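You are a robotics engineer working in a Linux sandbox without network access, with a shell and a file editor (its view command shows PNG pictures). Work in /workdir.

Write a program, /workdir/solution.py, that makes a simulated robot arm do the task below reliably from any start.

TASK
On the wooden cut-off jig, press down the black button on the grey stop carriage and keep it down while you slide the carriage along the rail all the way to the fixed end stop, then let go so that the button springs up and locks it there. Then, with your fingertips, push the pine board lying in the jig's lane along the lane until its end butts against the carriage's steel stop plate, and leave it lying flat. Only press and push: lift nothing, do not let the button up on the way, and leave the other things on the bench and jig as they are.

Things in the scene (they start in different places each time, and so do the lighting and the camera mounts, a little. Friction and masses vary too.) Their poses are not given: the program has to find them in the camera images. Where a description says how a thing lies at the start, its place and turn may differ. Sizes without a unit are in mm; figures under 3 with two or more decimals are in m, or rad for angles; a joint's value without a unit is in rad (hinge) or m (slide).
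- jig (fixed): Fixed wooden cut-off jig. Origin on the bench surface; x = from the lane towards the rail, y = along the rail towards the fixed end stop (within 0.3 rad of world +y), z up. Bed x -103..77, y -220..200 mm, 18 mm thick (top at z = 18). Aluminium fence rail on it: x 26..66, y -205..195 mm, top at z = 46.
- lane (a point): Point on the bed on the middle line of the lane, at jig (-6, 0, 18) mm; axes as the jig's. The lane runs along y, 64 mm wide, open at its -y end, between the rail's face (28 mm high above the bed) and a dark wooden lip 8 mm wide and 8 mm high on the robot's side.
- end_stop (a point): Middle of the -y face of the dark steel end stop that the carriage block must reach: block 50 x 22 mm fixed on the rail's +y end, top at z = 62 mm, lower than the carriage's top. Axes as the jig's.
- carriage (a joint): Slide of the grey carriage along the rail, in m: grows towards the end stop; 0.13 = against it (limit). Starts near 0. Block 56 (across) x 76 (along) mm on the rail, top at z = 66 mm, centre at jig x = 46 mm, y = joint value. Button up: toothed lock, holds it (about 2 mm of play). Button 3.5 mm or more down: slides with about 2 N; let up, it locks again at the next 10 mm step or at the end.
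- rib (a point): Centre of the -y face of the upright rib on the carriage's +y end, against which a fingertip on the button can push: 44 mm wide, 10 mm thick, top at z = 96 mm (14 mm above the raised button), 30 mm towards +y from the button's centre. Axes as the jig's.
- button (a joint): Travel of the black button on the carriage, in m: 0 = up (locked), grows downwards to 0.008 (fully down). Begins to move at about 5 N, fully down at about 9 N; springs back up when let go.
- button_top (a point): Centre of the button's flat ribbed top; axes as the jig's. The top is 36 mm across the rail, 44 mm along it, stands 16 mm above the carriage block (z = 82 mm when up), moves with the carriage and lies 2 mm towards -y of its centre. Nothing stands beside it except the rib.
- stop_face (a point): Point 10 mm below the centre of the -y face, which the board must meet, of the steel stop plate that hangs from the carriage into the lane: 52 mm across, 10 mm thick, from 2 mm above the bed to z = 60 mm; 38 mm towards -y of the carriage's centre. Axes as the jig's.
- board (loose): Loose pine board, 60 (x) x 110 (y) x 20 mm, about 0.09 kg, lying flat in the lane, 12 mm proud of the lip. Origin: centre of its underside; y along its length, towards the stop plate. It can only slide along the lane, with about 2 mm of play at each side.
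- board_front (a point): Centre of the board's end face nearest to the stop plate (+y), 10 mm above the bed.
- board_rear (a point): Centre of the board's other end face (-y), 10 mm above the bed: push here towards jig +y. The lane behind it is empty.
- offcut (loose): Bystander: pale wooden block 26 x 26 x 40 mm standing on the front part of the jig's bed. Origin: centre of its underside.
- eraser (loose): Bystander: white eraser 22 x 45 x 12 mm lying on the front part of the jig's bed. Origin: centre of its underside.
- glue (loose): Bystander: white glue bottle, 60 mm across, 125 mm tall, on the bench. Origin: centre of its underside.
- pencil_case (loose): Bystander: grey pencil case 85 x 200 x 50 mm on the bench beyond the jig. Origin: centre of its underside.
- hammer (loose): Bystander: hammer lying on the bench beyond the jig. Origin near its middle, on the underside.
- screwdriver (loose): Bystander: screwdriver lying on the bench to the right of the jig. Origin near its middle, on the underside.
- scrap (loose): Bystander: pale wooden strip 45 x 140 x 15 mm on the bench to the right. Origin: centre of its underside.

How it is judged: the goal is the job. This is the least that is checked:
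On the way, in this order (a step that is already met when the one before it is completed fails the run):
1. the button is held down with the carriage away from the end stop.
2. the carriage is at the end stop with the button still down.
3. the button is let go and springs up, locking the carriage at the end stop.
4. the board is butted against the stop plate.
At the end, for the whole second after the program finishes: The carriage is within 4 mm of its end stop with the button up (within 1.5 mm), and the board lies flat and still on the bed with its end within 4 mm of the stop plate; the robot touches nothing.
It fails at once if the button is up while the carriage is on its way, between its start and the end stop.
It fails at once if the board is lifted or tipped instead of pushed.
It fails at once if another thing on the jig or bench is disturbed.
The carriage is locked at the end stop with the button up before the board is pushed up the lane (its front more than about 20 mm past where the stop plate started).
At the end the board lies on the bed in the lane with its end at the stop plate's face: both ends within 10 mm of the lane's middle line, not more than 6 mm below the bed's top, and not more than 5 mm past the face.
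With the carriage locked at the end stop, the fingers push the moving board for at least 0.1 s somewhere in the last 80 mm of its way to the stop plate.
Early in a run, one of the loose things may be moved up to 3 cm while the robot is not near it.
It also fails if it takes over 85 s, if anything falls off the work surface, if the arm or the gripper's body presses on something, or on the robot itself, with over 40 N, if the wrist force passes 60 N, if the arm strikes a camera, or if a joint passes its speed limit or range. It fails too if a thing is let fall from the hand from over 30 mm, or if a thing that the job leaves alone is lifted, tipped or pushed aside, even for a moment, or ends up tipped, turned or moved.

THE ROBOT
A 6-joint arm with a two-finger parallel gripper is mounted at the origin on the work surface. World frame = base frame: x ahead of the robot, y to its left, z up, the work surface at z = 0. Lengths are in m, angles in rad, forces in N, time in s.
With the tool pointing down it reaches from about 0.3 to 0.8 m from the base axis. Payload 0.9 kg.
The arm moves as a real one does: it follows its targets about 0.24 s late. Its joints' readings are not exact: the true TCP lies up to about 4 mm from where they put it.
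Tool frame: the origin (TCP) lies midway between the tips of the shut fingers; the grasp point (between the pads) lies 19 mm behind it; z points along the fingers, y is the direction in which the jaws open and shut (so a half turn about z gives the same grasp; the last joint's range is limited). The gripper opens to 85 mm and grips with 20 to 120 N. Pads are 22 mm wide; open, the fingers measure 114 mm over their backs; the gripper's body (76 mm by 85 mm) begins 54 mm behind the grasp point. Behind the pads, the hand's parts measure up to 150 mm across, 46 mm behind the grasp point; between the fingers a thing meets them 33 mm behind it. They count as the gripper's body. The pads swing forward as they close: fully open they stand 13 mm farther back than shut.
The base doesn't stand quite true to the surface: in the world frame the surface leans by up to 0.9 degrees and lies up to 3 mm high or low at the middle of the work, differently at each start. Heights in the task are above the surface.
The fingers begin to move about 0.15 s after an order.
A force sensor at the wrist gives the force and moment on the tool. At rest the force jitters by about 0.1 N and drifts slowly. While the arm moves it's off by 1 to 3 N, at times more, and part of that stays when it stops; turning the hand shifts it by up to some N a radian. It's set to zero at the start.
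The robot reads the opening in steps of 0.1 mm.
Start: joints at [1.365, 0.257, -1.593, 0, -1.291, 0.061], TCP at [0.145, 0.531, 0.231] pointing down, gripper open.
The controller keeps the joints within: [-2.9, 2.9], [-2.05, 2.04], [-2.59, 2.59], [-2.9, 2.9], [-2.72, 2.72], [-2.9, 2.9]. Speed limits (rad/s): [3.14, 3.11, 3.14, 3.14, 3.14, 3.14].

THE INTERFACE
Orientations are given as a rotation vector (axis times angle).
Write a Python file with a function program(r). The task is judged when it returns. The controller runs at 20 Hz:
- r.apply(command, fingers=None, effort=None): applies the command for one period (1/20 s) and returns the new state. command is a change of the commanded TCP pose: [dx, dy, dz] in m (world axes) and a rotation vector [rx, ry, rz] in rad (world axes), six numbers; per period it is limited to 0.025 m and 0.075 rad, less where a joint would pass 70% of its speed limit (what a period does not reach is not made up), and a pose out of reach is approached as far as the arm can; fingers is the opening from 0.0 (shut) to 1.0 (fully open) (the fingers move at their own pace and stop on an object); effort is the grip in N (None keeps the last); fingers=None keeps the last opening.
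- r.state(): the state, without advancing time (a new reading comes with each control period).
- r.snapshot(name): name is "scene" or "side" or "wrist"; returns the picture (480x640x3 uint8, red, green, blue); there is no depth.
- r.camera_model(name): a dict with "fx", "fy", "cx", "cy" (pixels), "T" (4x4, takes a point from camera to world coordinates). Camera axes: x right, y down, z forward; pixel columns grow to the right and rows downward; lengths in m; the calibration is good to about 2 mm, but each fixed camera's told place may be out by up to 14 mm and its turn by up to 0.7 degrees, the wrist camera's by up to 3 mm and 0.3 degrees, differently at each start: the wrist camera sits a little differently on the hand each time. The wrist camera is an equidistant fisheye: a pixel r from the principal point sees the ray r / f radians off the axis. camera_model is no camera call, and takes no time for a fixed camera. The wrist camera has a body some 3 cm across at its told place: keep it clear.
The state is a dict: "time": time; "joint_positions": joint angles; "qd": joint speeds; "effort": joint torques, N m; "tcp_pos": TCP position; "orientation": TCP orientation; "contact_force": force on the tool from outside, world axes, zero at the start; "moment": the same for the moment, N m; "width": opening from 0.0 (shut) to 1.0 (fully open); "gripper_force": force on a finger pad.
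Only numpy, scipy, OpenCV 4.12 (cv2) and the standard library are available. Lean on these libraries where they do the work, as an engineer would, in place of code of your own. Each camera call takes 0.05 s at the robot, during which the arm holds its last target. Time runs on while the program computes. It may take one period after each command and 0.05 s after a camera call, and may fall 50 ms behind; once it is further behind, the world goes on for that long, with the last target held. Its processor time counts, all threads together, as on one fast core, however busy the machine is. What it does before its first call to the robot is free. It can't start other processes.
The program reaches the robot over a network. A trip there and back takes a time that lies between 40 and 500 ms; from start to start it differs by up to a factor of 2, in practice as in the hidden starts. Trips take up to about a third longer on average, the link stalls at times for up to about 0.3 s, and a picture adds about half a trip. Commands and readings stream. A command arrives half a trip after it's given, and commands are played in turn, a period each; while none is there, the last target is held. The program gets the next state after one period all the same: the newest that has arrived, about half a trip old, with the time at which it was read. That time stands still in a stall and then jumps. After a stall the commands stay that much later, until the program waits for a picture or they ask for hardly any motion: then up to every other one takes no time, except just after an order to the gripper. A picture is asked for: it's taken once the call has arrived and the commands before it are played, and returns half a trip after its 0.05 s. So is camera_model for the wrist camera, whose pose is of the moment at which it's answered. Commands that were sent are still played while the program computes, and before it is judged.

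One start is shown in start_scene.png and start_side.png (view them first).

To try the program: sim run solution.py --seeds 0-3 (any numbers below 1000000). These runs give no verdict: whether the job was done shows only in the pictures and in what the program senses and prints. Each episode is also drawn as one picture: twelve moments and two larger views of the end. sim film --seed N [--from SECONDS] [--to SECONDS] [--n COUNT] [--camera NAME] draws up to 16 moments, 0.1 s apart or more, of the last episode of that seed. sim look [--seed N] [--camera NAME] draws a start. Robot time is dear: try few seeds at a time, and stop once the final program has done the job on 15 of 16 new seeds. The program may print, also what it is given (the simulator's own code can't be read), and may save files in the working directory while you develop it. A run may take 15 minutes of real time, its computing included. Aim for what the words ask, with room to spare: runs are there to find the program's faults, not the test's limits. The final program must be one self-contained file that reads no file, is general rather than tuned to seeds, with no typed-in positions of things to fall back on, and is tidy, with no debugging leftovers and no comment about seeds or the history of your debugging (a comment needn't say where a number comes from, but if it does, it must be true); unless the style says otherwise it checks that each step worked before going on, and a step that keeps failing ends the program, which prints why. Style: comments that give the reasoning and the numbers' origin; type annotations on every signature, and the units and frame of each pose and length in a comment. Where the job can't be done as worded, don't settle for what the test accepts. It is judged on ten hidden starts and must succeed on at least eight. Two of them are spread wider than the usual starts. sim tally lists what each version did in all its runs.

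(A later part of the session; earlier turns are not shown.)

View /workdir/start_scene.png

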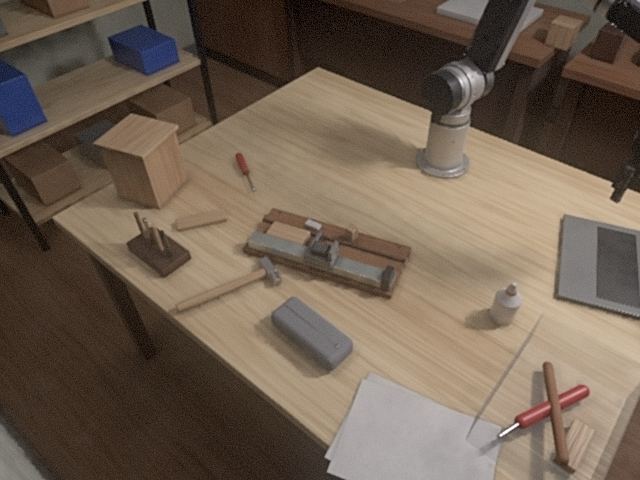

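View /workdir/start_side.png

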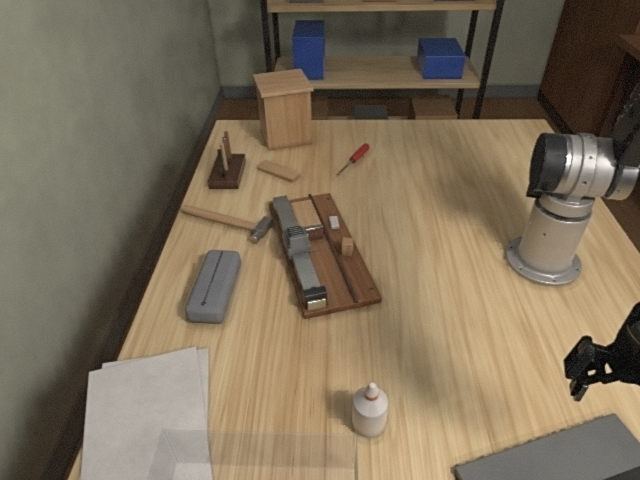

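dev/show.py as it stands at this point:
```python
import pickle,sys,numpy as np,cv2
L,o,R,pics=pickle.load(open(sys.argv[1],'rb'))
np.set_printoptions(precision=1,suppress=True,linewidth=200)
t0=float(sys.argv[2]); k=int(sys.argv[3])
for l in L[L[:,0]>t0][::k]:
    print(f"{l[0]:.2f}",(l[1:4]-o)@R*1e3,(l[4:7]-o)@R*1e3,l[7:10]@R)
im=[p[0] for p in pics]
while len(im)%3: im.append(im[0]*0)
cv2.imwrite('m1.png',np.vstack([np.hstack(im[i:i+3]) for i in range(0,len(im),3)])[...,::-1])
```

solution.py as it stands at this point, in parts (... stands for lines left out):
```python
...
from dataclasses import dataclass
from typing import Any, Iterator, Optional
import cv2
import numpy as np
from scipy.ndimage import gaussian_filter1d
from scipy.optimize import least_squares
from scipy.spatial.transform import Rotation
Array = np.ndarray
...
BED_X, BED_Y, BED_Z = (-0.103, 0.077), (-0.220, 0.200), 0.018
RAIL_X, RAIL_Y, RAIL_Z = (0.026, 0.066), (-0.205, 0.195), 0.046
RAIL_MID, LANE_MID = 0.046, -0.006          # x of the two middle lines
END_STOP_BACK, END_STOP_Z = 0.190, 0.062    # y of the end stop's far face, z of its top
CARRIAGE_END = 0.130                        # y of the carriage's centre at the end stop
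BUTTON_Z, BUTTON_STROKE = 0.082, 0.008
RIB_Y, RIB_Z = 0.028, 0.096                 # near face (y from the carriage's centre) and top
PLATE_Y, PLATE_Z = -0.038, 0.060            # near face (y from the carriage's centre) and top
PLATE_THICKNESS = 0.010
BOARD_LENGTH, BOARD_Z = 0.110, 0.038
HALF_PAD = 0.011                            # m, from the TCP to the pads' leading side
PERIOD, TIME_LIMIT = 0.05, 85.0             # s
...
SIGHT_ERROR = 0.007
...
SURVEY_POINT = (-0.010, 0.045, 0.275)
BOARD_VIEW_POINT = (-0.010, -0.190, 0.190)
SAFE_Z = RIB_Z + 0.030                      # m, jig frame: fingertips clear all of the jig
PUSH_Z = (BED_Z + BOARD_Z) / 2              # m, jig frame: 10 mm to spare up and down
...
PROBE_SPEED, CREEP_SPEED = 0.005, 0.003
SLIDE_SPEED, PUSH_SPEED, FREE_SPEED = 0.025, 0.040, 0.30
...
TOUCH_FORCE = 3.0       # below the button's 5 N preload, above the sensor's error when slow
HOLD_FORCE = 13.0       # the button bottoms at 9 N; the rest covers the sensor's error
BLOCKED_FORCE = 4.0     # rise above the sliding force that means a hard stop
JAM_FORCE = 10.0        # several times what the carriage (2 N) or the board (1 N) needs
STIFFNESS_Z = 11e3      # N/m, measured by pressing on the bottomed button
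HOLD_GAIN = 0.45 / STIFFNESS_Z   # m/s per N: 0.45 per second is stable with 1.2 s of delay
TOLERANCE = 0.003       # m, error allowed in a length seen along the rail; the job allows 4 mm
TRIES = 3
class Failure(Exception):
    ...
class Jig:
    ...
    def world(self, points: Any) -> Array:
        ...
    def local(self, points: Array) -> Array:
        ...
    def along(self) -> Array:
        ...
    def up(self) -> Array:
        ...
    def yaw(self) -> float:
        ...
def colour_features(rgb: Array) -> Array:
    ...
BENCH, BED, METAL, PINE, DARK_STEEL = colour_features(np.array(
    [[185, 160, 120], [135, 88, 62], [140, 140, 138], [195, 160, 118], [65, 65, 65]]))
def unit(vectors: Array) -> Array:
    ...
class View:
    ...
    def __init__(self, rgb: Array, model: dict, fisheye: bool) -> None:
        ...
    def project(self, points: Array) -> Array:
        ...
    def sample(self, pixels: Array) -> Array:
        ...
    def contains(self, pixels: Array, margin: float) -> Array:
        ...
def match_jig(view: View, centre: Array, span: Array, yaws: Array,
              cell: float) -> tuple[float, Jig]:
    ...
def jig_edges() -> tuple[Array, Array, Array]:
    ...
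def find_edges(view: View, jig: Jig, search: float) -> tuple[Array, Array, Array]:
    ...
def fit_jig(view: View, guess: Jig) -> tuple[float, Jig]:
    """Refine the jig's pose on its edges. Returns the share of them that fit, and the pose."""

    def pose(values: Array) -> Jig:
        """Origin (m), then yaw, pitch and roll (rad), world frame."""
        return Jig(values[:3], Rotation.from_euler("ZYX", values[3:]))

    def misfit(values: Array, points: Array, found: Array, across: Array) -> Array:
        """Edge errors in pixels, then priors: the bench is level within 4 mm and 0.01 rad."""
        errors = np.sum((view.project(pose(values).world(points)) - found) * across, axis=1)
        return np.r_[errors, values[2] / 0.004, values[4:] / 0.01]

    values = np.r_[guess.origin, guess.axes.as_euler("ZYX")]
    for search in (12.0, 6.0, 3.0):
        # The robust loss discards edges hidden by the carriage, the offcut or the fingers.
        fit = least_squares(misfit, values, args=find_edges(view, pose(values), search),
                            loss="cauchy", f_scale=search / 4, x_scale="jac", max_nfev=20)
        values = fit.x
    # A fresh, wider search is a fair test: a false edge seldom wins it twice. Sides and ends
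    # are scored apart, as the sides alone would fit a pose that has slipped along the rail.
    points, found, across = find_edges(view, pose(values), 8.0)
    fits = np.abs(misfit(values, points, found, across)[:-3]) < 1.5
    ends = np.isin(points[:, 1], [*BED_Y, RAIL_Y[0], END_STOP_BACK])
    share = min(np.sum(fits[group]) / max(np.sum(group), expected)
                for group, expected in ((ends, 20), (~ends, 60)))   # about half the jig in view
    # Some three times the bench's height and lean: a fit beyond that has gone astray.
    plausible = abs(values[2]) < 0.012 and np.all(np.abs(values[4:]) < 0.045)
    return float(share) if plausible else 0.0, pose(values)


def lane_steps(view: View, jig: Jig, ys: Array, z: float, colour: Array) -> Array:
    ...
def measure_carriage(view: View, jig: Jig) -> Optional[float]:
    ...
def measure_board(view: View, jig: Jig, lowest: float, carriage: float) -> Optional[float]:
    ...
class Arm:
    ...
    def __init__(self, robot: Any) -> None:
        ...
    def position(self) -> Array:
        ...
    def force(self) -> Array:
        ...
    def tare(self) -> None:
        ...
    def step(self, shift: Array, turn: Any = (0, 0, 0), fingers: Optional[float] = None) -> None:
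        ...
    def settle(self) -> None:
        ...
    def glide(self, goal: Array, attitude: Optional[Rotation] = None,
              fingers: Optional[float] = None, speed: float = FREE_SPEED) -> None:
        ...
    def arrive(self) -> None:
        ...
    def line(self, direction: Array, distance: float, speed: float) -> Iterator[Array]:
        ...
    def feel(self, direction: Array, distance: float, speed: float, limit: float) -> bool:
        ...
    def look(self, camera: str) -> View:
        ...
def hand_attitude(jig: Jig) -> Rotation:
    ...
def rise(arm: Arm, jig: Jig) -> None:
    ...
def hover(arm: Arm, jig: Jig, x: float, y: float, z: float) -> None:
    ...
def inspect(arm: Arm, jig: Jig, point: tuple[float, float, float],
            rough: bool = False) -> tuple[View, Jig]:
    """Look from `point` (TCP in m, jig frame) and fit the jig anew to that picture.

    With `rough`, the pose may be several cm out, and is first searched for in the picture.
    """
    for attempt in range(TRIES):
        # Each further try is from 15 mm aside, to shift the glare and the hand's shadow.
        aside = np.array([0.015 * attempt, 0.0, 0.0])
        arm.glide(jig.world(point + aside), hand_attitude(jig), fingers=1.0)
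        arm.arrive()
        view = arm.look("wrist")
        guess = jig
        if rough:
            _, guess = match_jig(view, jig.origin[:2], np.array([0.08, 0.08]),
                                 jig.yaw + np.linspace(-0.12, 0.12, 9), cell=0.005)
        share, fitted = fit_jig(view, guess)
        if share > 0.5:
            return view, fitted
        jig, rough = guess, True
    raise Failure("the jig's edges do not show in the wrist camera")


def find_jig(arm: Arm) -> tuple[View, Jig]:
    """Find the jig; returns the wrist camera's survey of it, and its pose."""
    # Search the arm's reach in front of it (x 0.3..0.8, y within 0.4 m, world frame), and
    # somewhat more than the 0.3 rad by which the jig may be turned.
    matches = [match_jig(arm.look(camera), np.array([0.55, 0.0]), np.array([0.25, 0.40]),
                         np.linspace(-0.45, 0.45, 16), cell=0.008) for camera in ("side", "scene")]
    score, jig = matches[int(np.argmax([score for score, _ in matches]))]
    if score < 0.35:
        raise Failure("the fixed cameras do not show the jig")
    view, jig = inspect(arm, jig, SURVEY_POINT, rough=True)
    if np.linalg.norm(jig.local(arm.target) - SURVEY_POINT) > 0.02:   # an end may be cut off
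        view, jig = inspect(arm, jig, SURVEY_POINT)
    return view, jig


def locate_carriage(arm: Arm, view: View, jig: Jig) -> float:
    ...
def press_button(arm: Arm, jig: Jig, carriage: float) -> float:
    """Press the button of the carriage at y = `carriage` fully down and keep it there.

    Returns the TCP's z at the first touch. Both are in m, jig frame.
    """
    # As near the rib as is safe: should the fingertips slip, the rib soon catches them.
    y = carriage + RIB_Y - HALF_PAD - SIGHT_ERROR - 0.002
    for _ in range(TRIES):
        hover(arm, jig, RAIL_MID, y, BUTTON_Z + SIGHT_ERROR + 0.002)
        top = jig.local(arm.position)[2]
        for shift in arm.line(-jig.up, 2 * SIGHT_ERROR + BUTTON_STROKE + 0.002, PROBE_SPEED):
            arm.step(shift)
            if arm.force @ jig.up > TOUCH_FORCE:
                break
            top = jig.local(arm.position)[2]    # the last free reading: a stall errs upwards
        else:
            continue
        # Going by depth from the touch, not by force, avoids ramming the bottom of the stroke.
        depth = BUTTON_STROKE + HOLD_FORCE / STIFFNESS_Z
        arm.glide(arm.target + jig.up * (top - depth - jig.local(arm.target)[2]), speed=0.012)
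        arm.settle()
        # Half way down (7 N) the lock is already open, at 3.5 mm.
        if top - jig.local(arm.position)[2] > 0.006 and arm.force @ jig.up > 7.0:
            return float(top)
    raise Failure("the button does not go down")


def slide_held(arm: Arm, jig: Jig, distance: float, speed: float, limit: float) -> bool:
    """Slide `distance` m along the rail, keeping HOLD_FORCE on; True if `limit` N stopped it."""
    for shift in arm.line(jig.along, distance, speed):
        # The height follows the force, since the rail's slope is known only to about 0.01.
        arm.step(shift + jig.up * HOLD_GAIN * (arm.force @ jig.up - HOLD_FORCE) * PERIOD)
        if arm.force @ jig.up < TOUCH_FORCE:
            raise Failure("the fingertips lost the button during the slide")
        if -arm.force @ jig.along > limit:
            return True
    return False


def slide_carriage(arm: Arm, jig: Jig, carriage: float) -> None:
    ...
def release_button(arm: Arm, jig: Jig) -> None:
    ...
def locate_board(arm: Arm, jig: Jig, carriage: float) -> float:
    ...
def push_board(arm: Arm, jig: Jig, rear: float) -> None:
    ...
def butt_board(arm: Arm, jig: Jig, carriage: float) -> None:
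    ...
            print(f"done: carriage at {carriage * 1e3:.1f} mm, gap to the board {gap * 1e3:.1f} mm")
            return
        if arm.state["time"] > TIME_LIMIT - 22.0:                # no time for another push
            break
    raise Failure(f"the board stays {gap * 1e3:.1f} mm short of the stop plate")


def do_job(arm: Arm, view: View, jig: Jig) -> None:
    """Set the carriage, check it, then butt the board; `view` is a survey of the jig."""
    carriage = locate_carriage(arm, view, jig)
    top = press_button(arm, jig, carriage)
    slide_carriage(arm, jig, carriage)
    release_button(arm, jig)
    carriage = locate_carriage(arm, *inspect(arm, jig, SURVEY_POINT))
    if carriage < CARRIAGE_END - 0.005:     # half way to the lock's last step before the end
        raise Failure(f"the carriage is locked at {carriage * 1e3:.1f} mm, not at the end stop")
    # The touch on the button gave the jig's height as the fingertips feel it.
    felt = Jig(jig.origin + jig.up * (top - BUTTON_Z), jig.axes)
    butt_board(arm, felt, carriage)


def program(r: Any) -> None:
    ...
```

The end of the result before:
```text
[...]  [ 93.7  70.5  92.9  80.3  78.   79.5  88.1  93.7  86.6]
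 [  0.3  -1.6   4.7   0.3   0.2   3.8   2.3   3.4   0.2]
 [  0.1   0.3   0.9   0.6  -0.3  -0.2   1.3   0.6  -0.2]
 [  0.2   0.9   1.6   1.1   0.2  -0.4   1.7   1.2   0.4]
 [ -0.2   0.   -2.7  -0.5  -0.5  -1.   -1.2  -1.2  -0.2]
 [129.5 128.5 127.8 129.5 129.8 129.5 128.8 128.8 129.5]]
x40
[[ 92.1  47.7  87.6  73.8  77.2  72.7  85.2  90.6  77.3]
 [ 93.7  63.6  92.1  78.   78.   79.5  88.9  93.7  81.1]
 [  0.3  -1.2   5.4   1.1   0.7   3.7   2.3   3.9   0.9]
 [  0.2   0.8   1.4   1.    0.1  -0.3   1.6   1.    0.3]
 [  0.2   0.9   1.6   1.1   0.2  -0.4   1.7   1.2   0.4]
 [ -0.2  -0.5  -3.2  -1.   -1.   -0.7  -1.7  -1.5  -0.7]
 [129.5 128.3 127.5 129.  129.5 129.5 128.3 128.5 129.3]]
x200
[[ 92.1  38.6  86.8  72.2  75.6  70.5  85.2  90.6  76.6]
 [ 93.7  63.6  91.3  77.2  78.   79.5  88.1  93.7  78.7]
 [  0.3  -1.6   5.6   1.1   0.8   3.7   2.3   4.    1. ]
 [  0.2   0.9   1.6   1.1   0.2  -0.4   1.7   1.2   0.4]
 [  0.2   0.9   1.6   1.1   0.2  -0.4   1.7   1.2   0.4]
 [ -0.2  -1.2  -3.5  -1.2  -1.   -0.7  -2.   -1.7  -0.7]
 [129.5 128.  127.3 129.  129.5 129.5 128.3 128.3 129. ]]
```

```bash
cd /workdir; python3 - <<'E'
s=open('solution.py').read()
a=s.index("def do_job"); b=s.index("    top = press_button")
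s=s[:a]+'''def do_job(arm: Arm, view: View, fitted: Jig) -> None:
    """Set the carriage, check it, then butt the board; `fitted` is the jig as `view` shows it."""
    carriage = locate_carriage(arm, view, fitted)
    # The fitted lean includes the camera's errors: against the slope felt along the rail it
    # was out by up to 0.025 rad, more than the bench can lean. So the arm moves in a level
    # frame that agrees with the fit at the button (m, jig frame).
    button = np.array([RAIL_MID, carriage, BUTTON_Z])
    level = Rotation.from_euler("z", fitted.yaw)
    jig = Jig(fitted.world(button) - level.apply(button), level)
'''+s[b:]
s=s.replace("# The height follows the force, since the rail's slope is known only to about 0.01.","# The height follows the force, since the bench's lean gives up to 2 mm on the way.")
s=s.replace('"""Edge errors in pixels, then priors: the bench is level within 4 mm and 0.01 rad."""','"""Edge errors in pixels, then a weak pull towards a level bench at height zero."""')
open('solution.py','w').write(s)
E
awk 'length>100{print FILENAME": "FNR": "length}' solution.py; cat solution.py dev/wrap.py > logged.py; sim run logged.py --seeds 3; sim run logged.py --seeds 120;  sed -n 95,240p solution.py
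```

```text
seed 3: ran (53.04 s, 0.38 s of it while the program computed)
  peaks (forces smoothed over 0.04 s; joint_speed as a share of its limit): {'wrist_N': 19.68, 'joint_speed': 0.25}
  printed:
    done: carriage at 132.5 mm, gap to the board -0.0 mm
      0.0 match_jig (0.68, [534.0, 24.0, 0.0], [0.03, 0.0, 0.0])
      0.0 match_jig (0.55, [542.0, 8.0, 0.0], [0.03, 0.0, 0.0])
      5.3 match_jig (0.64, [539.0, 4.0, 0.0], [0.03, 0.0, 0.0])
      5.3 fit_jig (0.81, [534.7, 2.7, 3.5], [0.047, 0.006, 0.024])
      7.5 fit_jig (0.82, [535.2, 2.2, 3.6], [0.048, 0.0, 0.029])
      7.5 measure_carriage 2.5
     15.7 press_button 79.4 Fmin [-2.6 -0.3 -0.5] Fmax [0.1 1.7 8.3] at [46.4 10.6 71.5]
     25.7 slide_carriage None Fmin [ -4.3 -10.1   7.9] Fmax [ 0.9  1.7 19.3] at [ 46.3 141.3  67.5] z 67.5..71.5
     28.5 release_button None Fmin [ -3.9 -10.2  -0.6] Fmax [ 3.3  0.3 16.6] at [ 46.1 143.1  89.1]
     30.4 fit_jig (0.82, [535.2, 2.3, 3.0], [0.048, 0.001, 0.024])
     30.4 measure_carriage 131.8
     33.4 fit_jig (0.68, [537.4, 1.0, 1.6], [0.043, 0.003, 0.01])
     33.4 measure_board -172.2
     48.8 push_board None Fmin [-1.6 -9.7 -0.7] Fmax [0.3 0.4 1.5] at [ -6.3 -44.9  28.8] ymax -29.4 zmin 26.9
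     50.6 fit_jig (0.85, [535.2, 2.3, 3.3], [0.048, 0.001, 0.028])
     50.6 measure_carriage 132.5
     50.6 measure_board -15.5
    q6 min -1.91
    data/r_0.535_0.002.pkl
seed 3 drawn, picture: /workdir/pics/film_15_3.png
1 run
seed 120: ran (47.88 s, 0.29 s of it while the program computed)
  peaks (forces smoothed over 0.04 s; joint_speed as a share of its limit): {'wrist_N': 25.37, 'joint_speed': 0.28}
  printed:
    done: carriage at 130.0 mm, gap to the board 0.2 mm
      0.0 match_jig (0.65, [494.0, -112.0, 0.0], [0.09, 0.0, 0.0])
      0.0 match_jig (0.34, [486.0, -136.0, 0.0], [0.09, 0.0, 0.0])
      5.4 match_jig (0.6, [494.0, -137.0, 0.0], [0.09, 0.0, 0.0])
      5.4 fit_jig (0.91, [491.1, -142.6, 0.7], [0.085, -0.023, -0.002])
      7.5 fit_jig (0.9, [491.4, -144.3, 0.2], [0.084, -0.022, 0.001])
      7.5 measure_carriage -1.0
     14.5 press_button 82.0 Fmin [-2.6 -0.2 -0.1] Fmax [0.2 1.1 8.7] at [46.   7.3 74.1]
     22.9 slide_carriage None Fmin [ -5.1 -10.8   8.6] Fmax [-1.9  0.6 25.5] at [ 45.2 137.6  72.8] z 72.8..74.1
     25.8 release_button None Fmin [ -4.  -10.8  -0.7] Fmax [ 2.4  0.3 13.8] at [ 46.4 138.8  96.8]
     27.5 fit_jig (0.92, [491.5, -144.0, 0.7], [0.085, -0.02, -0.0])
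     27.5 measure_carriage 129.0
     30.5 fit_jig (0.95, [492.8, -146.9, 0.9], [0.083, -0.007, -0.001])
     30.5 measure_board -171.5
     43.9 push_board None Fmin [ -0.8 -11.   -0.9] Fmax [0.6 0.4 0.3] at [ -8.2 -47.7  31.4] ymax -32.8 zmin 27.1
     45.7 fit_jig (0.92, [491.7, -144.3, 1.0], [0.083, -0.021, 0.007])
     45.7 measure_carriage 130.0
     45.7 measure_board -18.2
    q6 min -2.2
    data/r_0.491_-0.144.pkl
seed 120 drawn, picture: /workdir/pics/film_16_120.png
1 run
    def yaw(self) -> float:
        """Turn about world z, rad."""
        return float(self.axes.as_euler("ZYX")[0])


def colour_features(rgb: Array) -> Array:
    """Redness, yellowness and brightness, as logs so that their steps ignore the light level.

    Redness weighs most, as it best tells the bed from bench, pine and metal; brightness
    least, as shadows change it. The offset tames the noise of dark pixels.
    """
    red, green, blue = np.moveaxis(np.log(rgb.astype(np.float32) + 8.0), -1, 0)
    return np.stack([3.0 * (red - green), 1.5 * (green - blue), 0.5 * green], axis=-1)


# Typical colours in the camera pictures. Only the differences between them are used.
BENCH, BED, METAL, PINE, DARK_STEEL = colour_features(np.array(
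    [[185, 160, 120], [135, 88, 62], [140, 140, 138], [195, 160, 118], [65, 65, 65]]))


def unit(vectors: Array) -> Array:
    """Vectors scaled to length one."""
    return vectors / np.linalg.norm(vectors, axis=-1, keepdims=True)


class View:
    """A picture's colour features, with the model of the camera that took it."""

    def __init__(self, rgb: Array, model: dict, fisheye: bool) -> None:
        self.features = colour_features(cv2.GaussianBlur(rgb.astype(np.float32), (0, 0), 0.8))
        self.model = model
        self.fisheye = fisheye

    def project(self, points: Array) -> Array:
        """Points in m, world frame -> pixels (column, row)."""
        pose = np.asarray(self.model["T"])          # camera to world, m
        seen = (points - pose[:3, 3]) @ pose[:3, :3]
        if self.fisheye:
            off_axis = np.hypot(seen[..., 0], seen[..., 1]) + 1e-12
            scale = np.arctan2(off_axis, seen[..., 2]) / off_axis
        else:
            scale = 1.0 / np.maximum(seen[..., 2], 1e-3)
        focal = np.array([self.model["fx"], self.model["fy"]])
        return seen[..., :2] * scale[..., None] * focal + [self.model["cx"], self.model["cy"]]

    def sample(self, pixels: Array) -> Array:
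        """Features at a two-dimensional array of pixels."""
        return cv2.remap(self.features, pixels.astype(np.float32), None, cv2.INTER_LINEAR,
                         borderMode=cv2.BORDER_REPLICATE)

    def contains(self, pixels: Array, margin: float) -> Array:
        """Which pixels lie at least `margin` pixels inside the picture."""
        last = np.array(self.features.shape[1::-1]) - 1
        return np.all((pixels > margin) & (pixels < last - margin), axis=-1)


def match_jig(view: View, centre: Array, span: Array, yaws: Array,
              cell: float) -> tuple[float, Jig]:
    """Correlate a drawn plan of the jig with the view, unwarped to a plan of the bench.

    Tries origins within `span` of `centre` (x, y in m, world frame) on a grid of `cell` m,
    at each of `yaws` (rad). Returns the best correlation and its pose.
    """
    # Half size of the drawing: the bed and a margin of bench, 0.16 by 0.25 m.
    half = np.round(np.array([0.16, 0.25]) / cell).astype(int)
    extent = half + np.round(span / cell).astype(int)
    world_x, world_y = np.meshgrid(
        *(mid + cell * np.arange(-n, n + 1) for mid, n in zip(centre, extent)), indexing="ij")
    height = np.full_like(world_x, (BED_Z + RAIL_Z) / 2)
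    plan = view.sample(view.project(np.dstack([world_x, world_y, height])))
    dx, dy = np.meshgrid(*(cell * np.arange(-n, n + 1) for n in half), indexing="ij")
    matches = []
    for yaw in yaws:
        x, y = dx * np.cos(yaw) + dy * np.sin(yaw), dy * np.cos(yaw) - dx * np.sin(yaw)
        drawing = np.tile(BENCH, x.shape + (1,))
        for colour, (x0, x1), (y0, y1) in ((BED, BED_X, BED_Y), (METAL, RAIL_X, RAIL_Y)):
            drawing[(x > x0) & (x < x1) & (y > y0) & (y < y1)] = colour
        scores = cv2.matchTemplate(plan, drawing, cv2.TM_CCOEFF_NORMED)
        at = tuple(np.unravel_index(scores.argmax(), scores.shape) + half)
        origin = np.array([world_x[at], world_y[at], 0.0])
        matches.append((float(scores.max()), Jig(origin, Rotation.from_euler("z", yaw))))
    return matches[int(np.argmax([score for score, _ in matches]))]


def jig_edges() -> tuple[Array, Array, Array]:
    """Points on the jig's fixed top edges (m, jig frame), outward normals and colour steps."""
    # The edges stop short of the corners, and of where the rail hides the bed's ends.
    edges = [  # start, end, outward normal, colour inside, colour outside
        ((BED_X[0], -0.21, BED_Z), (BED_X[0], 0.185, BED_Z), (-1, 0, 0), BED, BENCH),
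        ((-0.098, BED_Y[0], BED_Z), (0.015, BED_Y[0], BED_Z), (0, -1, 0), BED, BENCH),
        ((-0.098, BED_Y[1], BED_Z), (0.010, BED_Y[1], BED_Z), (0, 1, 0), BED, BENCH),
        ((RAIL_X[0], -0.19, RAIL_Z), (RAIL_X[0], 0.16, RAIL_Z), (-1, 0, 0), METAL, BED),
        ((RAIL_X[1], -0.19, RAIL_Z), (RAIL_X[1], 0.16, RAIL_Z), (1, 0, 0), METAL, BED),
        ((0.030, RAIL_Y[0], RAIL_Z), (0.062, RAIL_Y[0], RAIL_Z), (0, -1, 0), METAL, BENCH),
        ((0.025, END_STOP_BACK, END_STOP_Z), (0.067, END_STOP_BACK, END_STOP_Z), (0, 1, 0),
         DARK_STEEL, BENCH),
    ]
    points, normals, steps = [], [], []
    for start, end, normal, inside, outside in edges:
        count = max(8, round(np.linalg.norm(np.subtract(end, start)) / 0.008))
        points.append(np.linspace(start, end, count))
        normals.append(np.tile(normal, (count, 1)))
        steps.append(np.tile(unit(outside - inside), (count, 1)))
    return np.vstack(points), np.vstack(normals), np.vstack(steps)


def find_edges(view: View, jig: Jig, search: float) -> tuple[Array, Array, Array]:
    """Look `search` pixels to each side of the predicted edges for the expected colour step.

    Returns the model points that were found (m, jig frame), the pixels at which they were,
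    and the edges' normals in the picture.
    """
    points, normals, steps = jig_edges()
    pixels = view.project(jig.world(points))
    tangents = view.project(jig.world(points + 0.001 * np.cross([0, 0, 1], normals))) - pixels
    across = unit(tangents[:, ::-1] * [-1, 1])      # outwards, for a camera above the jig
    offsets = np.arange(-search - 5, search + 5.01, 0.25)
    lines = view.sample(pixels[:, None] + offsets[:, None] * across[:, None])
    profiles = np.einsum("ijk,ik->ij", lines, steps)
    # The camera blurs colour more than brightness, so a step is taken over some 7 pixels. A
    # Gaussian slope, scaled to give a sharp step's height, still peaks sharply on a crisp one.
    sigma = 8.0                                     # samples, a quarter pixel each
    rises = gaussian_filter1d(profiles, sigma, order=1)[:, 20:-20] * sigma * np.sqrt(2 * np.pi)
    found = pixels + offsets[20:-20][rises.argmax(axis=1)][:, None] * across
    # In my pictures a bed edge in shadow gives about 0.2, wood grain mostly under 0.1.
    good = view.contains(pixels, search + 2) & (rises.max(axis=1) > 0.12)
    return points[good], found[good], across[good]


def fit_jig(view: View, guess: Jig) -> tuple[float, Jig]:
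    """Refine the jig's pose on its edges. Returns the share of them that fit, and the pose."""

    def pose(values: Array) -> Jig:
        """Origin (m), then yaw, pitch and roll (rad), world frame."""
        return Jig(values[:3], Rotation.from_euler("ZYX", values[3:]))

    def misfit(values: Array, points: Array, found: Array, across: Array) -> Array:
        """Edge errors in pixels, then a weak pull towards a level bench at height zero."""
        errors = np.sum((view.project(pose(values).world(points)) - found) * across, axis=1)
        return np.r_[errors, values[2] / 0.004, values[4:] / 0.01]

    values = np.r_[guess.origin, guess.axes.as_euler("ZYX")]
    for search in (12.0, 6.0, 3.0):
        # The robust loss discards edges hidden by the carriage, the offcut or the fingers.
        fit = least_squares(misfit, values, args=find_edges(view, pose(values), search),
                            loss="cauchy", f_scale=search / 4, x_scale="jac", max_nfev=20)
```

```bash
cd /workdir; python3 - <<'E'
s=open('solution.py').read()
s=s.replace("        if share > 0.5:\n","        if share > 0.4:     # in my pictures true poses score over 0.6, wrong ones under 0.2\n")
s=s.replace('''    # Some three times the bench's height and lean: a fit beyond that has gone astray.
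    plausible = abs(values[2]) < 0.012 and np.all(np.abs(values[4:]) < 0.045)''','''    # Well beyond the bench's height and lean plus the camera's errors, a fit has gone astray.
    plausible = abs(values[2]) < 0.015 and np.all(np.abs(values[4:]) < 0.06)''')
s=s.replace("    if score < 0.35:\n","    if score < 0.35:        # the better camera gave about 0.6 or more in my pictures\n")
open('solution.py','w').write(s)
E
sim run solution.py --seeds 2000-2003
```

```text
seed 2000: ran (44.9 s, 0.36 s of it while the program computed)
  peaks (forces smoothed over 0.04 s; joint_speed as a share of its limit): {'wrist_N': 30.09, 'joint_speed': 0.25}
  printed:
    done: carriage at 130.3 mm, gap to the board -0.0 mm
seed 2001: ran (50.16 s, 0.39 s of it while the program computed)
  peaks (forces smoothed over 0.04 s; joint_speed as a share of its limit): {'wrist_N': 25.64, 'joint_speed': 0.27}
  printed:
    done: carriage at 131.5 mm, gap to the board 0.2 mm
seed 2002: ran (48.77 s, 0.45 s of it while the program computed)
  peaks (forces smoothed over 0.04 s; joint_speed as a share of its limit): {'wrist_N': 25.36, 'joint_speed': 0.19}
  printed:
    done: carriage at 130.3 mm, gap to the board -0.0 mm
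seed 2003: ran (51.46 s, 0.33 s of it while the program computed)
  peaks (forces smoothed over 0.04 s; joint_speed as a share of its limit): {'wrist_N': 28.8, 'joint_speed': 0.24}
  printed:
    done: carriage at 131.0 mm, gap to the board 0.5 mm
seed 2000 drawn, picture: /workdir/pics/film_20_2000.png
seed 2001 drawn, picture: /workdir/pics/film_20_2001.png
seed 2002 drawn, picture: /workdir/pics/film_20_2002.png
seed 2003 drawn, picture: /workdir/pics/film_20_2003.png
4 run
```

```bash
cd /workdir; python3 - <<'E'
s=open('solution.py').read()
s=s.replace('''        depth = BUTTON_STROKE + HOLD_FORCE / STIFFNESS_Z
''','''        # Half a millimetre more covers the arm's give; the hand settles further as it slides.
        depth = BUTTON_STROKE + 0.0005
''')
s=s.replace('''        # Half way down (7 N) the lock is already open, at 3.5 mm.
        if top - jig.local(arm.position)[2] > 0.006 and arm.force @ jig.up > 7.0:''','''        # The lock opens 3.5 mm down. A push above the preload shows that this is the button.
        if top - jig.local(arm.position)[2] > 0.0055 and arm.force @ jig.up > 5.0:''')
open('solution.py','w').write(s)
E
cat solution.py dev/wrap.py > logged.py; sim run logged.py --seeds 2000 | grep -v -e fit_jig -e match_jig;  sim run logged.py --seeds 114 | grep -v -e fit_jig -e match_jig; sim film --seed 2003 --from 12 --to 49 --n 16 --camera wrist
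```

```text
seed 2000: ran (44.57 s, 0.28 s of it while the program computed)
  peaks (forces smoothed over 0.04 s; joint_speed as a share of its limit): {'wrist_N': 25.79, 'joint_speed': 0.25}
  printed:
    done: carriage at 130.3 mm, gap to the board -0.3 mm
      5.0 measure_carriage 0.8
     11.7 press_button 82.4 Fmin [-2.5 -1.  -0. ] Fmax [0.5 0.4 8.3] at [46.1  9.1 75.3]
     20.7 slide_carriage None Fmin [-8.4 -8.8  8. ] Fmax [ 3.  -0.9 24.3] at [ 45.5 139.4  73.3] z 73.3..75.3
     23.6 release_button None Fmin [-1.4 -8.8 -0.3] Fmax [2.6 0.1 8.7] at [ 46.2 140.4  98.3]
     25.3 measure_carriage 129.8
     27.8 measure_board -160.5
     41.0 push_board None Fmin [-0.2 -8.3 -1.5] Fmax [0.8 0.2 0.5] at [ -8.3 -47.1  44.5] ymax -31.1 zmin 26.3
     42.7 measure_carriage 130.3
     42.7 measure_board -17.5
    q6 min -1.96
    data/r_0.551_-0.066.pkl
seed 2000 drawn, picture: /workdir/pics/film_21_2000.png
1 run
seed 114: ran (48.96 s, 0.31 s of it while the program computed)
  peaks (forces smoothed over 0.04 s; joint_speed as a share of its limit): {'wrist_N': 16.19, 'joint_speed': 0.23}
  printed:
    done: carriage at 132.5 mm, gap to the board 0.5 mm
      7.0 measure_carriage 1.8
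     13.6 press_button 83.8 Fmin [-2.9 -0.8 -0.3] Fmax [0.1 0.4 8. ] at [46.4 10.1 76.7]
     23.0 slide_carriage None Fmin [-3.2 -9.2  7.9] Fmax [ 2.5 -0.4 12.7] at [ 46.2 140.   73.7] z 73.6..76.7
     25.8 release_button None Fmin [-4.3 -9.3 -0.8] Fmax [ 2.7  0.4 13.4] at [ 45.9 141.2  96.3]
     27.8 measure_carriage 131.3
     30.6 measure_board -180.7
     45.2 push_board None Fmin [-1.2 -8.5 -1.8] Fmax [0.5 0.4 0.4] at [ -6.5 -45.5  38.3] ymax -30.0 zmin 27.9
     46.9 measure_carriage 132.5
     46.9 measure_board -16.0
    q6 min -1.84
    data/r_0.574_0.008.pkl
seed 114 drawn, picture: /workdir/pics/film_22_114.png
1 run
picture: /workdir/pics/part_0_2003.png
```

View /workdir/pics/part_0_2003.png

```bash
cd /workdir; python3 dev/show.py data/r_0.551_-0.066.pkl 11.3 6 | head -34
```

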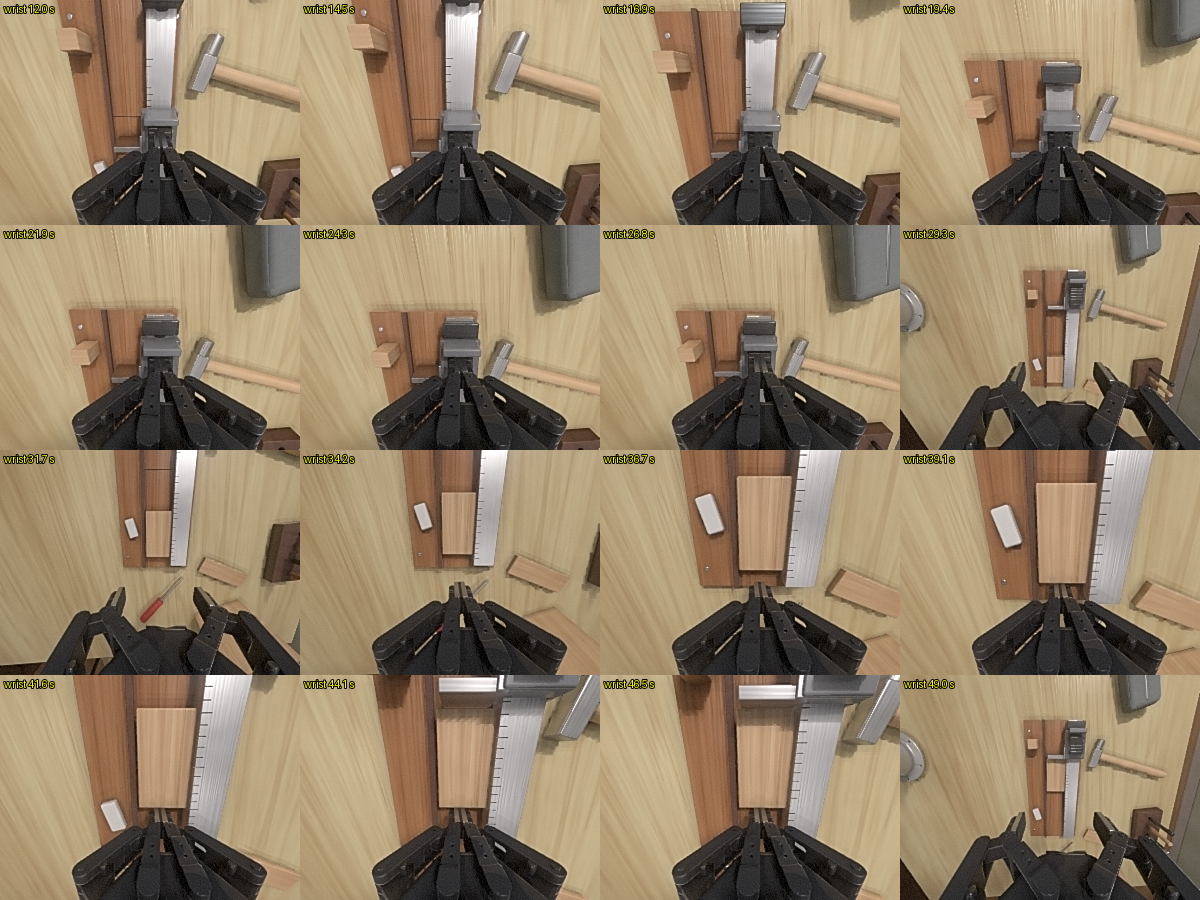

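```text
11.33 [45.9  8.8 73.9] [46.1  9.1 75.9] [-2.2 -0.9  8. ]
11.64 [45.9  8.8 73.9] [46.1  9.1 75.3] [-2.5 -1.   8.3]
11.92 [45.9 13.7 73.9] [46.1  9.1 75.3] [-2.4 -0.9  8.3]
12.22 [45.9 21.2 73.9] [46.1  9.1 75.1] [-1.9 -1.8  8.5]
12.54 [45.9 28.6 73.9] [46.1 13.9 74.6] [-1.5 -2.6  8.7]
12.83 [45.9 36.1 73.8] [46.1 20.7 74.1] [-2.7 -2.4 12. ]
13.10 [45.9 43.5 73.9] [46.1 27.2 74. ] [-5.8 -2.2 19.1]
13.43 [45.9 51.  74. ] [46.2 35.3 73.8] [-8.  -2.2 23.3]
13.72 [45.9 58.4 74.2] [46.1 42.6 73.8] [-6.8 -2.2 21.5]
14.03 [45.9 65.9 74.3] [46.1 50.3 73.8] [-6.4 -2.2 20.2]
14.32 [45.9 73.3 74.4] [46.  57.5 73.7] [-5.8 -2.5 19.3]
14.56 [45.9 80.8 74.5] [46.  63.3 73.6] [-5.6 -2.3 18.3]
14.94 [45.9 88.2 74.6] [45.9 72.2 73.6] [-4.3 -2.3 14.8]
15.23 [45.9 95.6 74.6] [45.8 77.6 73.6] [-2.7 -2.5 12.2]
15.54 [ 45.9 103.1  74.6] [45.7 85.  73.6] [-1.3 -2.4  8.9]
15.84 [ 45.9 110.5  74.6] [45.6 92.4 73.6] [ 0.1 -2.6  8.9]
16.10 [ 45.9 118.   74.6] [45.5 98.8 73.7] [ 1.3 -2.4  8.5]
16.41 [ 45.9 125.4  74.5] [ 45.5 106.4  73.8] [ 2.2 -2.4  8.6]
16.73 [ 45.9 132.9  74.5] [ 45.5 114.5  74.3] [ 0.2 -2.5  8.1]
16.99 [ 45.9 136.   74.5] [ 45.5 120.9  74.1] [-0.1 -2.4  8.3]
17.34 [ 45.9 136.9  74.4] [ 45.5 129.5  73.9] [-1.2 -2.4  8.3]
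17.64 [ 45.9 137.8  74.4] [ 45.5 132.7  73.8] [-1.  -2.4  8.5]
17.93 [ 45.9 138.7  74.3] [ 45.5 133.8  73.8] [-1.1 -2.2  8.5]
18.23 [ 45.9 139.6  74.2] [ 45.5 134.7  73.8] [-1.1 -2.5  8.5]
18.48 [ 45.9 140.5  74.2] [ 45.5 135.4  73.7] [-1.1 -2.3  8.3]
18.83 [ 45.9 141.4  74.1] [ 45.4 136.5  73.6] [-1.1 -2.5  8.5]
19.12 [ 45.9 142.3  74.1] [ 45.4 137.4  73.5] [-1.  -2.4  8.5]
19.43 [ 45.9 143.2  74. ] [ 45.5 138.3  73.5] [-1.1 -2.4  8.5]
19.73 [ 45.9 144.1  74. ] [ 45.4 138.9  73.4] [-1.  -4.4  8.6]
20.03 [ 45.9 145.   73.9] [ 45.4 139.   73.4] [-1.  -6.6  8.7]
20.55 [ 45.9 145.   73.9] [ 45.5 139.3  73.3] [-1.  -8.8  8.7]
20.84 [ 45.9 144.4  73.9] [ 45.5 139.4  73.3] [-0.9 -8.8  8.6]
21.16 [ 45.9 140.9  73.9] [ 45.5 139.4  73.3] [-0.9 -8.7  8.6]
21.46 [ 46.  140.9  77.5] [ 45.5 139.3  73.3] [-1.2 -7.1  8.6]
```

```bash
cd /workdir; md5sum solution.py; sim run solution.py --seeds 3000-3007 | grep -v drawn
```

```text
f56022f84fd21aa4c9c836546916a608  solution.py
seed 3000: ran (49.31 s, 0.36 s of it while the program computed)
  peaks (forces smoothed over 0.04 s; joint_speed as a share of its limit): {'wrist_N': 19.19, 'joint_speed': 0.2}
  printed:
    done: carriage at 131.8 mm, gap to the board 0.2 mm
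seed 3001: ran (49.6 s, 0.29 s of it while the program computed)
  peaks (forces smoothed over 0.04 s; joint_speed as a share of its limit): {'wrist_N': 23.14, 'joint_speed': 0.27}
  printed:
    done: carriage at 131.0 mm, gap to the board 0.5 mm
seed 3002: ran (48.9 s, 0.36 s of it while the program computed)
  peaks (forces smoothed over 0.04 s; joint_speed as a share of its limit): {'wrist_N': 20.19, 'joint_speed': 0.21}
  printed:
    done: carriage at 130.5 mm, gap to the board 0.5 mm
seed 3003: ran (46.93 s, 0.32 s of it while the program computed)
  peaks (forces smoothed over 0.04 s; joint_speed as a share of its limit): {'wrist_N': 17.36, 'joint_speed': 0.26}
  printed:
    done: carriage at 131.8 mm, gap to the board -0.0 mm
seed 3004: ran (48.33 s, 0.35 s of it while the program computed)
  peaks (forces smoothed over 0.04 s; joint_speed as a share of its limit): {'wrist_N': 17.35, 'joint_speed': 0.24}
  printed:
    done: carriage at 130.3 mm, gap to the board -0.5 mm
seed 3005: ran (49.74 s, 0.35 s of it while the program computed)
  peaks (forces smoothed over 0.04 s; joint_speed as a share of its limit): {'wrist_N': 20.52, 'joint_speed': 0.26}
  printed:
    done: carriage at 131.5 mm, gap to the board -0.0 mm
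seed 3006: ran (47.16 s, 0.34 s of it while the program computed)
  peaks (forces smoothed over 0.04 s; joint_speed as a share of its limit): {'wrist_N': 20.59, 'joint_speed': 0.22}
  printed:
    done: carriage at 131.5 mm, gap to the board -0.3 mm
seed 3007: ran (45.23 s, 0.48 s of it while the program computed)
  peaks (forces smoothed over 0.04 s; joint_speed as a share of its limit): {'wrist_N': 16.15, 'joint_speed': 0.24}
  printed:
    done: carriage at 129.0 mm, gap to the board -0.8 mm
8 run
```

```bash
cd /workdir; sim run solution.py --seeds 3008-3015 | grep -v drawn; python3 -c "
import cv2,glob,numpy as np
f=sorted(glob.glob('pics/film_*_30[01]?.png'),key=lambda s:s[-8:]); print(len(f))
im=[cv2.imread(x)[675:,:600][60:400,170:470] for x in f]
im=[cv2.resize(i,None,fx=1.4,fy=1.4) for i in im]
while len(im)%6: im.append(im[0]*0)
cv2.imwrite('m1.png',np.vstack([np.hstack(im[i:i+6]) for i in range(0,len(im),6)]))"; sim tally
```

View /workdir/m1.png

```text
seed 3008: ran (17.07 s, 0.47 s of it while the program computed)
  peaks (forces smoothed over 0.04 s; joint_speed as a share of its limit): {'wrist_N': 0.68, 'joint_speed': 0.18}
  printed:
    stopped: the carriage's stop plate does not show in the wrist camera
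seed 3009: ran (47.09 s, 0.38 s of it while the program computed)
  peaks (forces smoothed over 0.04 s; joint_speed as a share of its limit): {'wrist_N': 18.88, 'joint_speed': 0.21}
  printed:
    done: carriage at 130.8 mm, gap to the board -0.0 mm
seed 3010: ran (47.43 s, 0.5 s of it while the program computed)
  peaks (forces smoothed over 0.04 s; joint_speed as a share of its limit): {'wrist_N': 17.27, 'joint_speed': 0.2}
  printed:
    done: carriage at 129.8 mm, gap to the board -0.0 mm
seed 3011: ran (44.01 s, 0.43 s of it while the program computed)
  peaks (forces smoothed over 0.04 s; joint_speed as a share of its limit): {'wrist_N': 19.88, 'joint_speed': 0.2}
  printed:
    done: carriage at 129.5 mm, gap to the board -0.3 mm
seed 3012: ran (43.48 s, 0.38 s of it while the program computed)
  peaks (forces smoothed over 0.04 s; joint_speed as a share of its limit): {'wrist_N': 16.64, 'joint_speed': 0.23}
  printed:
    done: carriage at 129.8 mm, gap to the board -0.0 mm
seed 3013: ran (49.49 s, 0.28 s of it while the program computed)
  peaks (forces smoothed over 0.04 s; joint_speed as a share of its limit): {'wrist_N': 19.7, 'joint_speed': 0.2}
  printed:
    done: carriage at 129.8 mm, gap to the board -1.0 mm
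seed 3014: ran (48.0 s, 0.29 s of it while the program computed)
  peaks (forces smoothed over 0.04 s; joint_speed as a share of its limit): {'wrist_N': 24.89, 'joint_speed': 0.31}
  printed:
    done: carriage at 128.8 mm, gap to the board -0.3 mm
seed 3015: ran (50.58 s, 0.33 s of it while the program computed)
  peaks (forces smoothed over 0.04 s; joint_speed as a share of its limit): {'wrist_N': 26.44, 'joint_speed': 0.24}
  printed:
    done: carriage at 129.5 mm, gap to the board -0.0 mm
8 run
16
version 1, probe.py: 1 runs, on seeds 0; peak wrist force 0 N, highest fall 0 mm, largest shift of a thing to be left alone 0 mm
version 2, gather.py: 3 runs, on seeds 0-2; peak wrist force 1 N, highest fall 0 mm, largest shift of a thing to be left alone 0 mm
version 3, exp.py: 1 runs, on seeds 0; peak wrist force 42 N, highest fall 0 mm, largest shift of a thing to be left alone 0 mm
version 4, logged.py: 2 runs, on seeds 1-2; peak wrist force 27 N, highest fall 0 mm, largest shift of a thing to be left alone 0 mm
version 5, logged.py: 4 runs, on seeds 2-5; peak wrist force 19 N, highest fall 0 mm, largest shift of a thing to be left alone 0 mm
version 6, logged.py: 3 runs, on seeds 3,105,110; peak wrist force 15 N, highest fall 0 mm, largest shift of a thing to be left alone 0 mm
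version 7, logged.py: 2 runs, on seeds 3,120; peak wrist force 25 N, highest fall 0 mm, largest shift of a thing to be left alone 0 mm
version 8, solution.py: 4 runs, on seeds 2000-2003; peak wrist force 30 N, highest fall 0 mm, largest shift of a thing to be left alone 0 mm
version 9, logged.py: 2 runs, on seeds 114,2000; peak wrist force 26 N, highest fall 0 mm, largest shift of a thing to be left alone 0 mm
version 10, solution.py as it stands: 16 runs, on seeds 3000-3015; peak wrist force 26 N, highest fall 0 mm, largest shift of a thing to be left alone 0 mm
```

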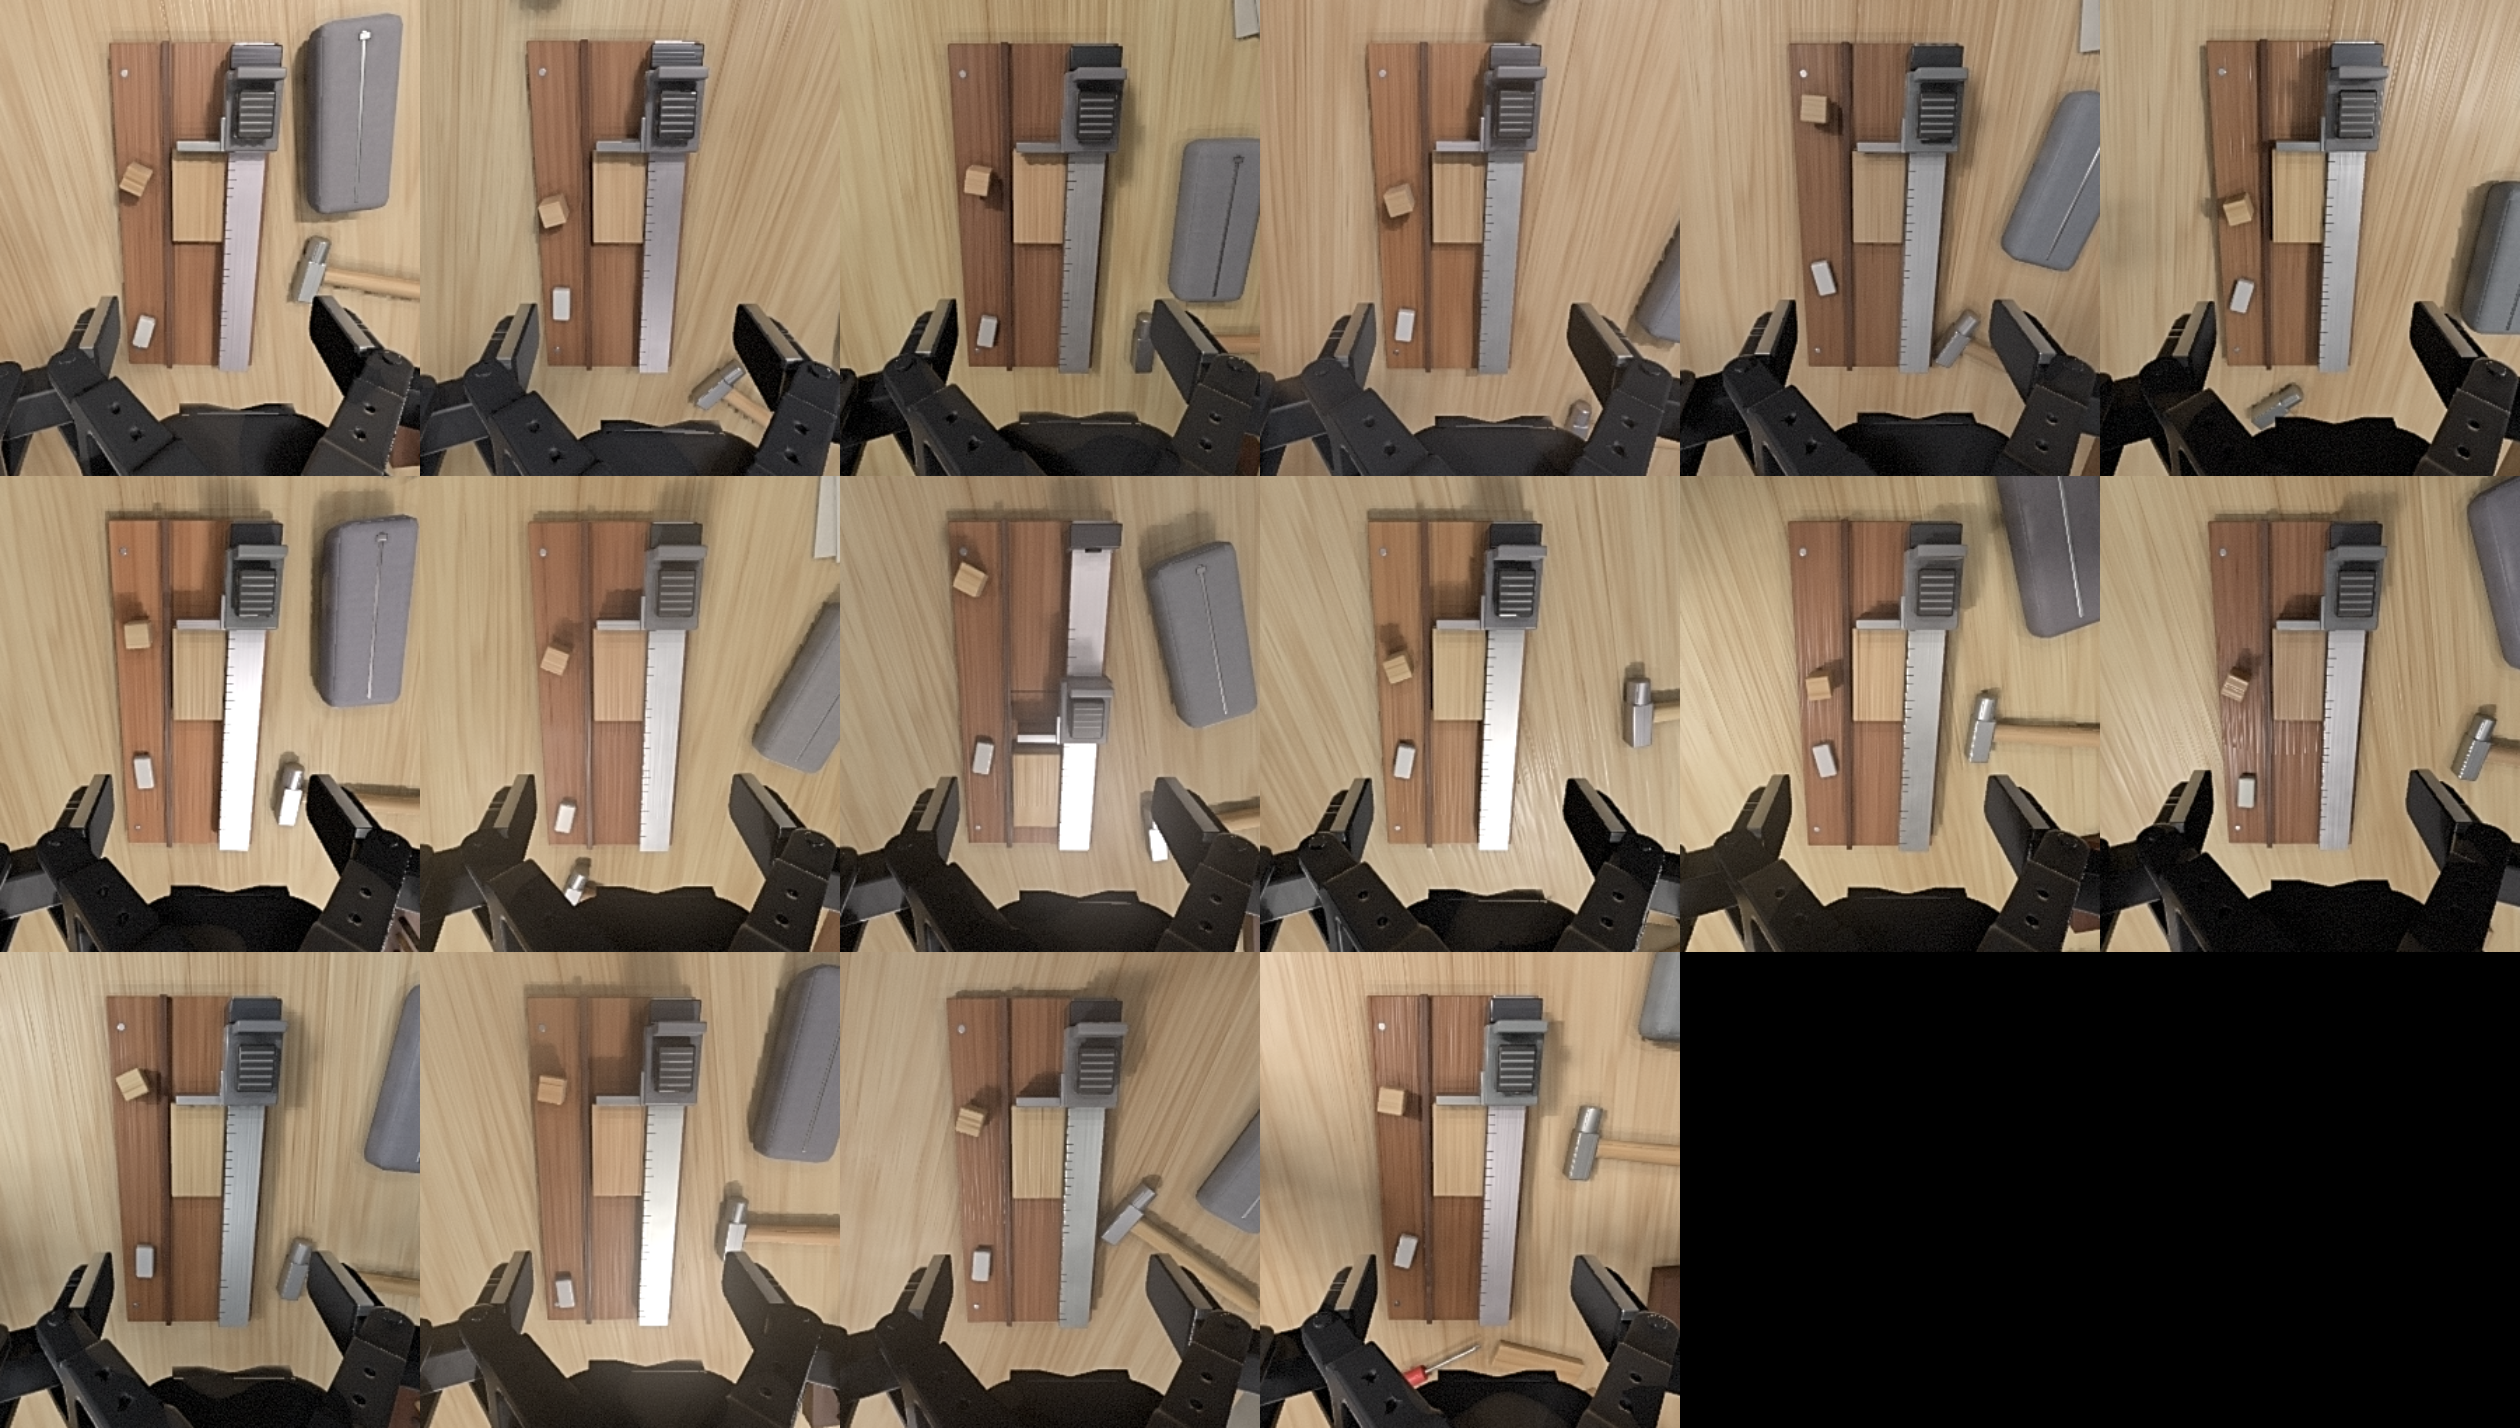

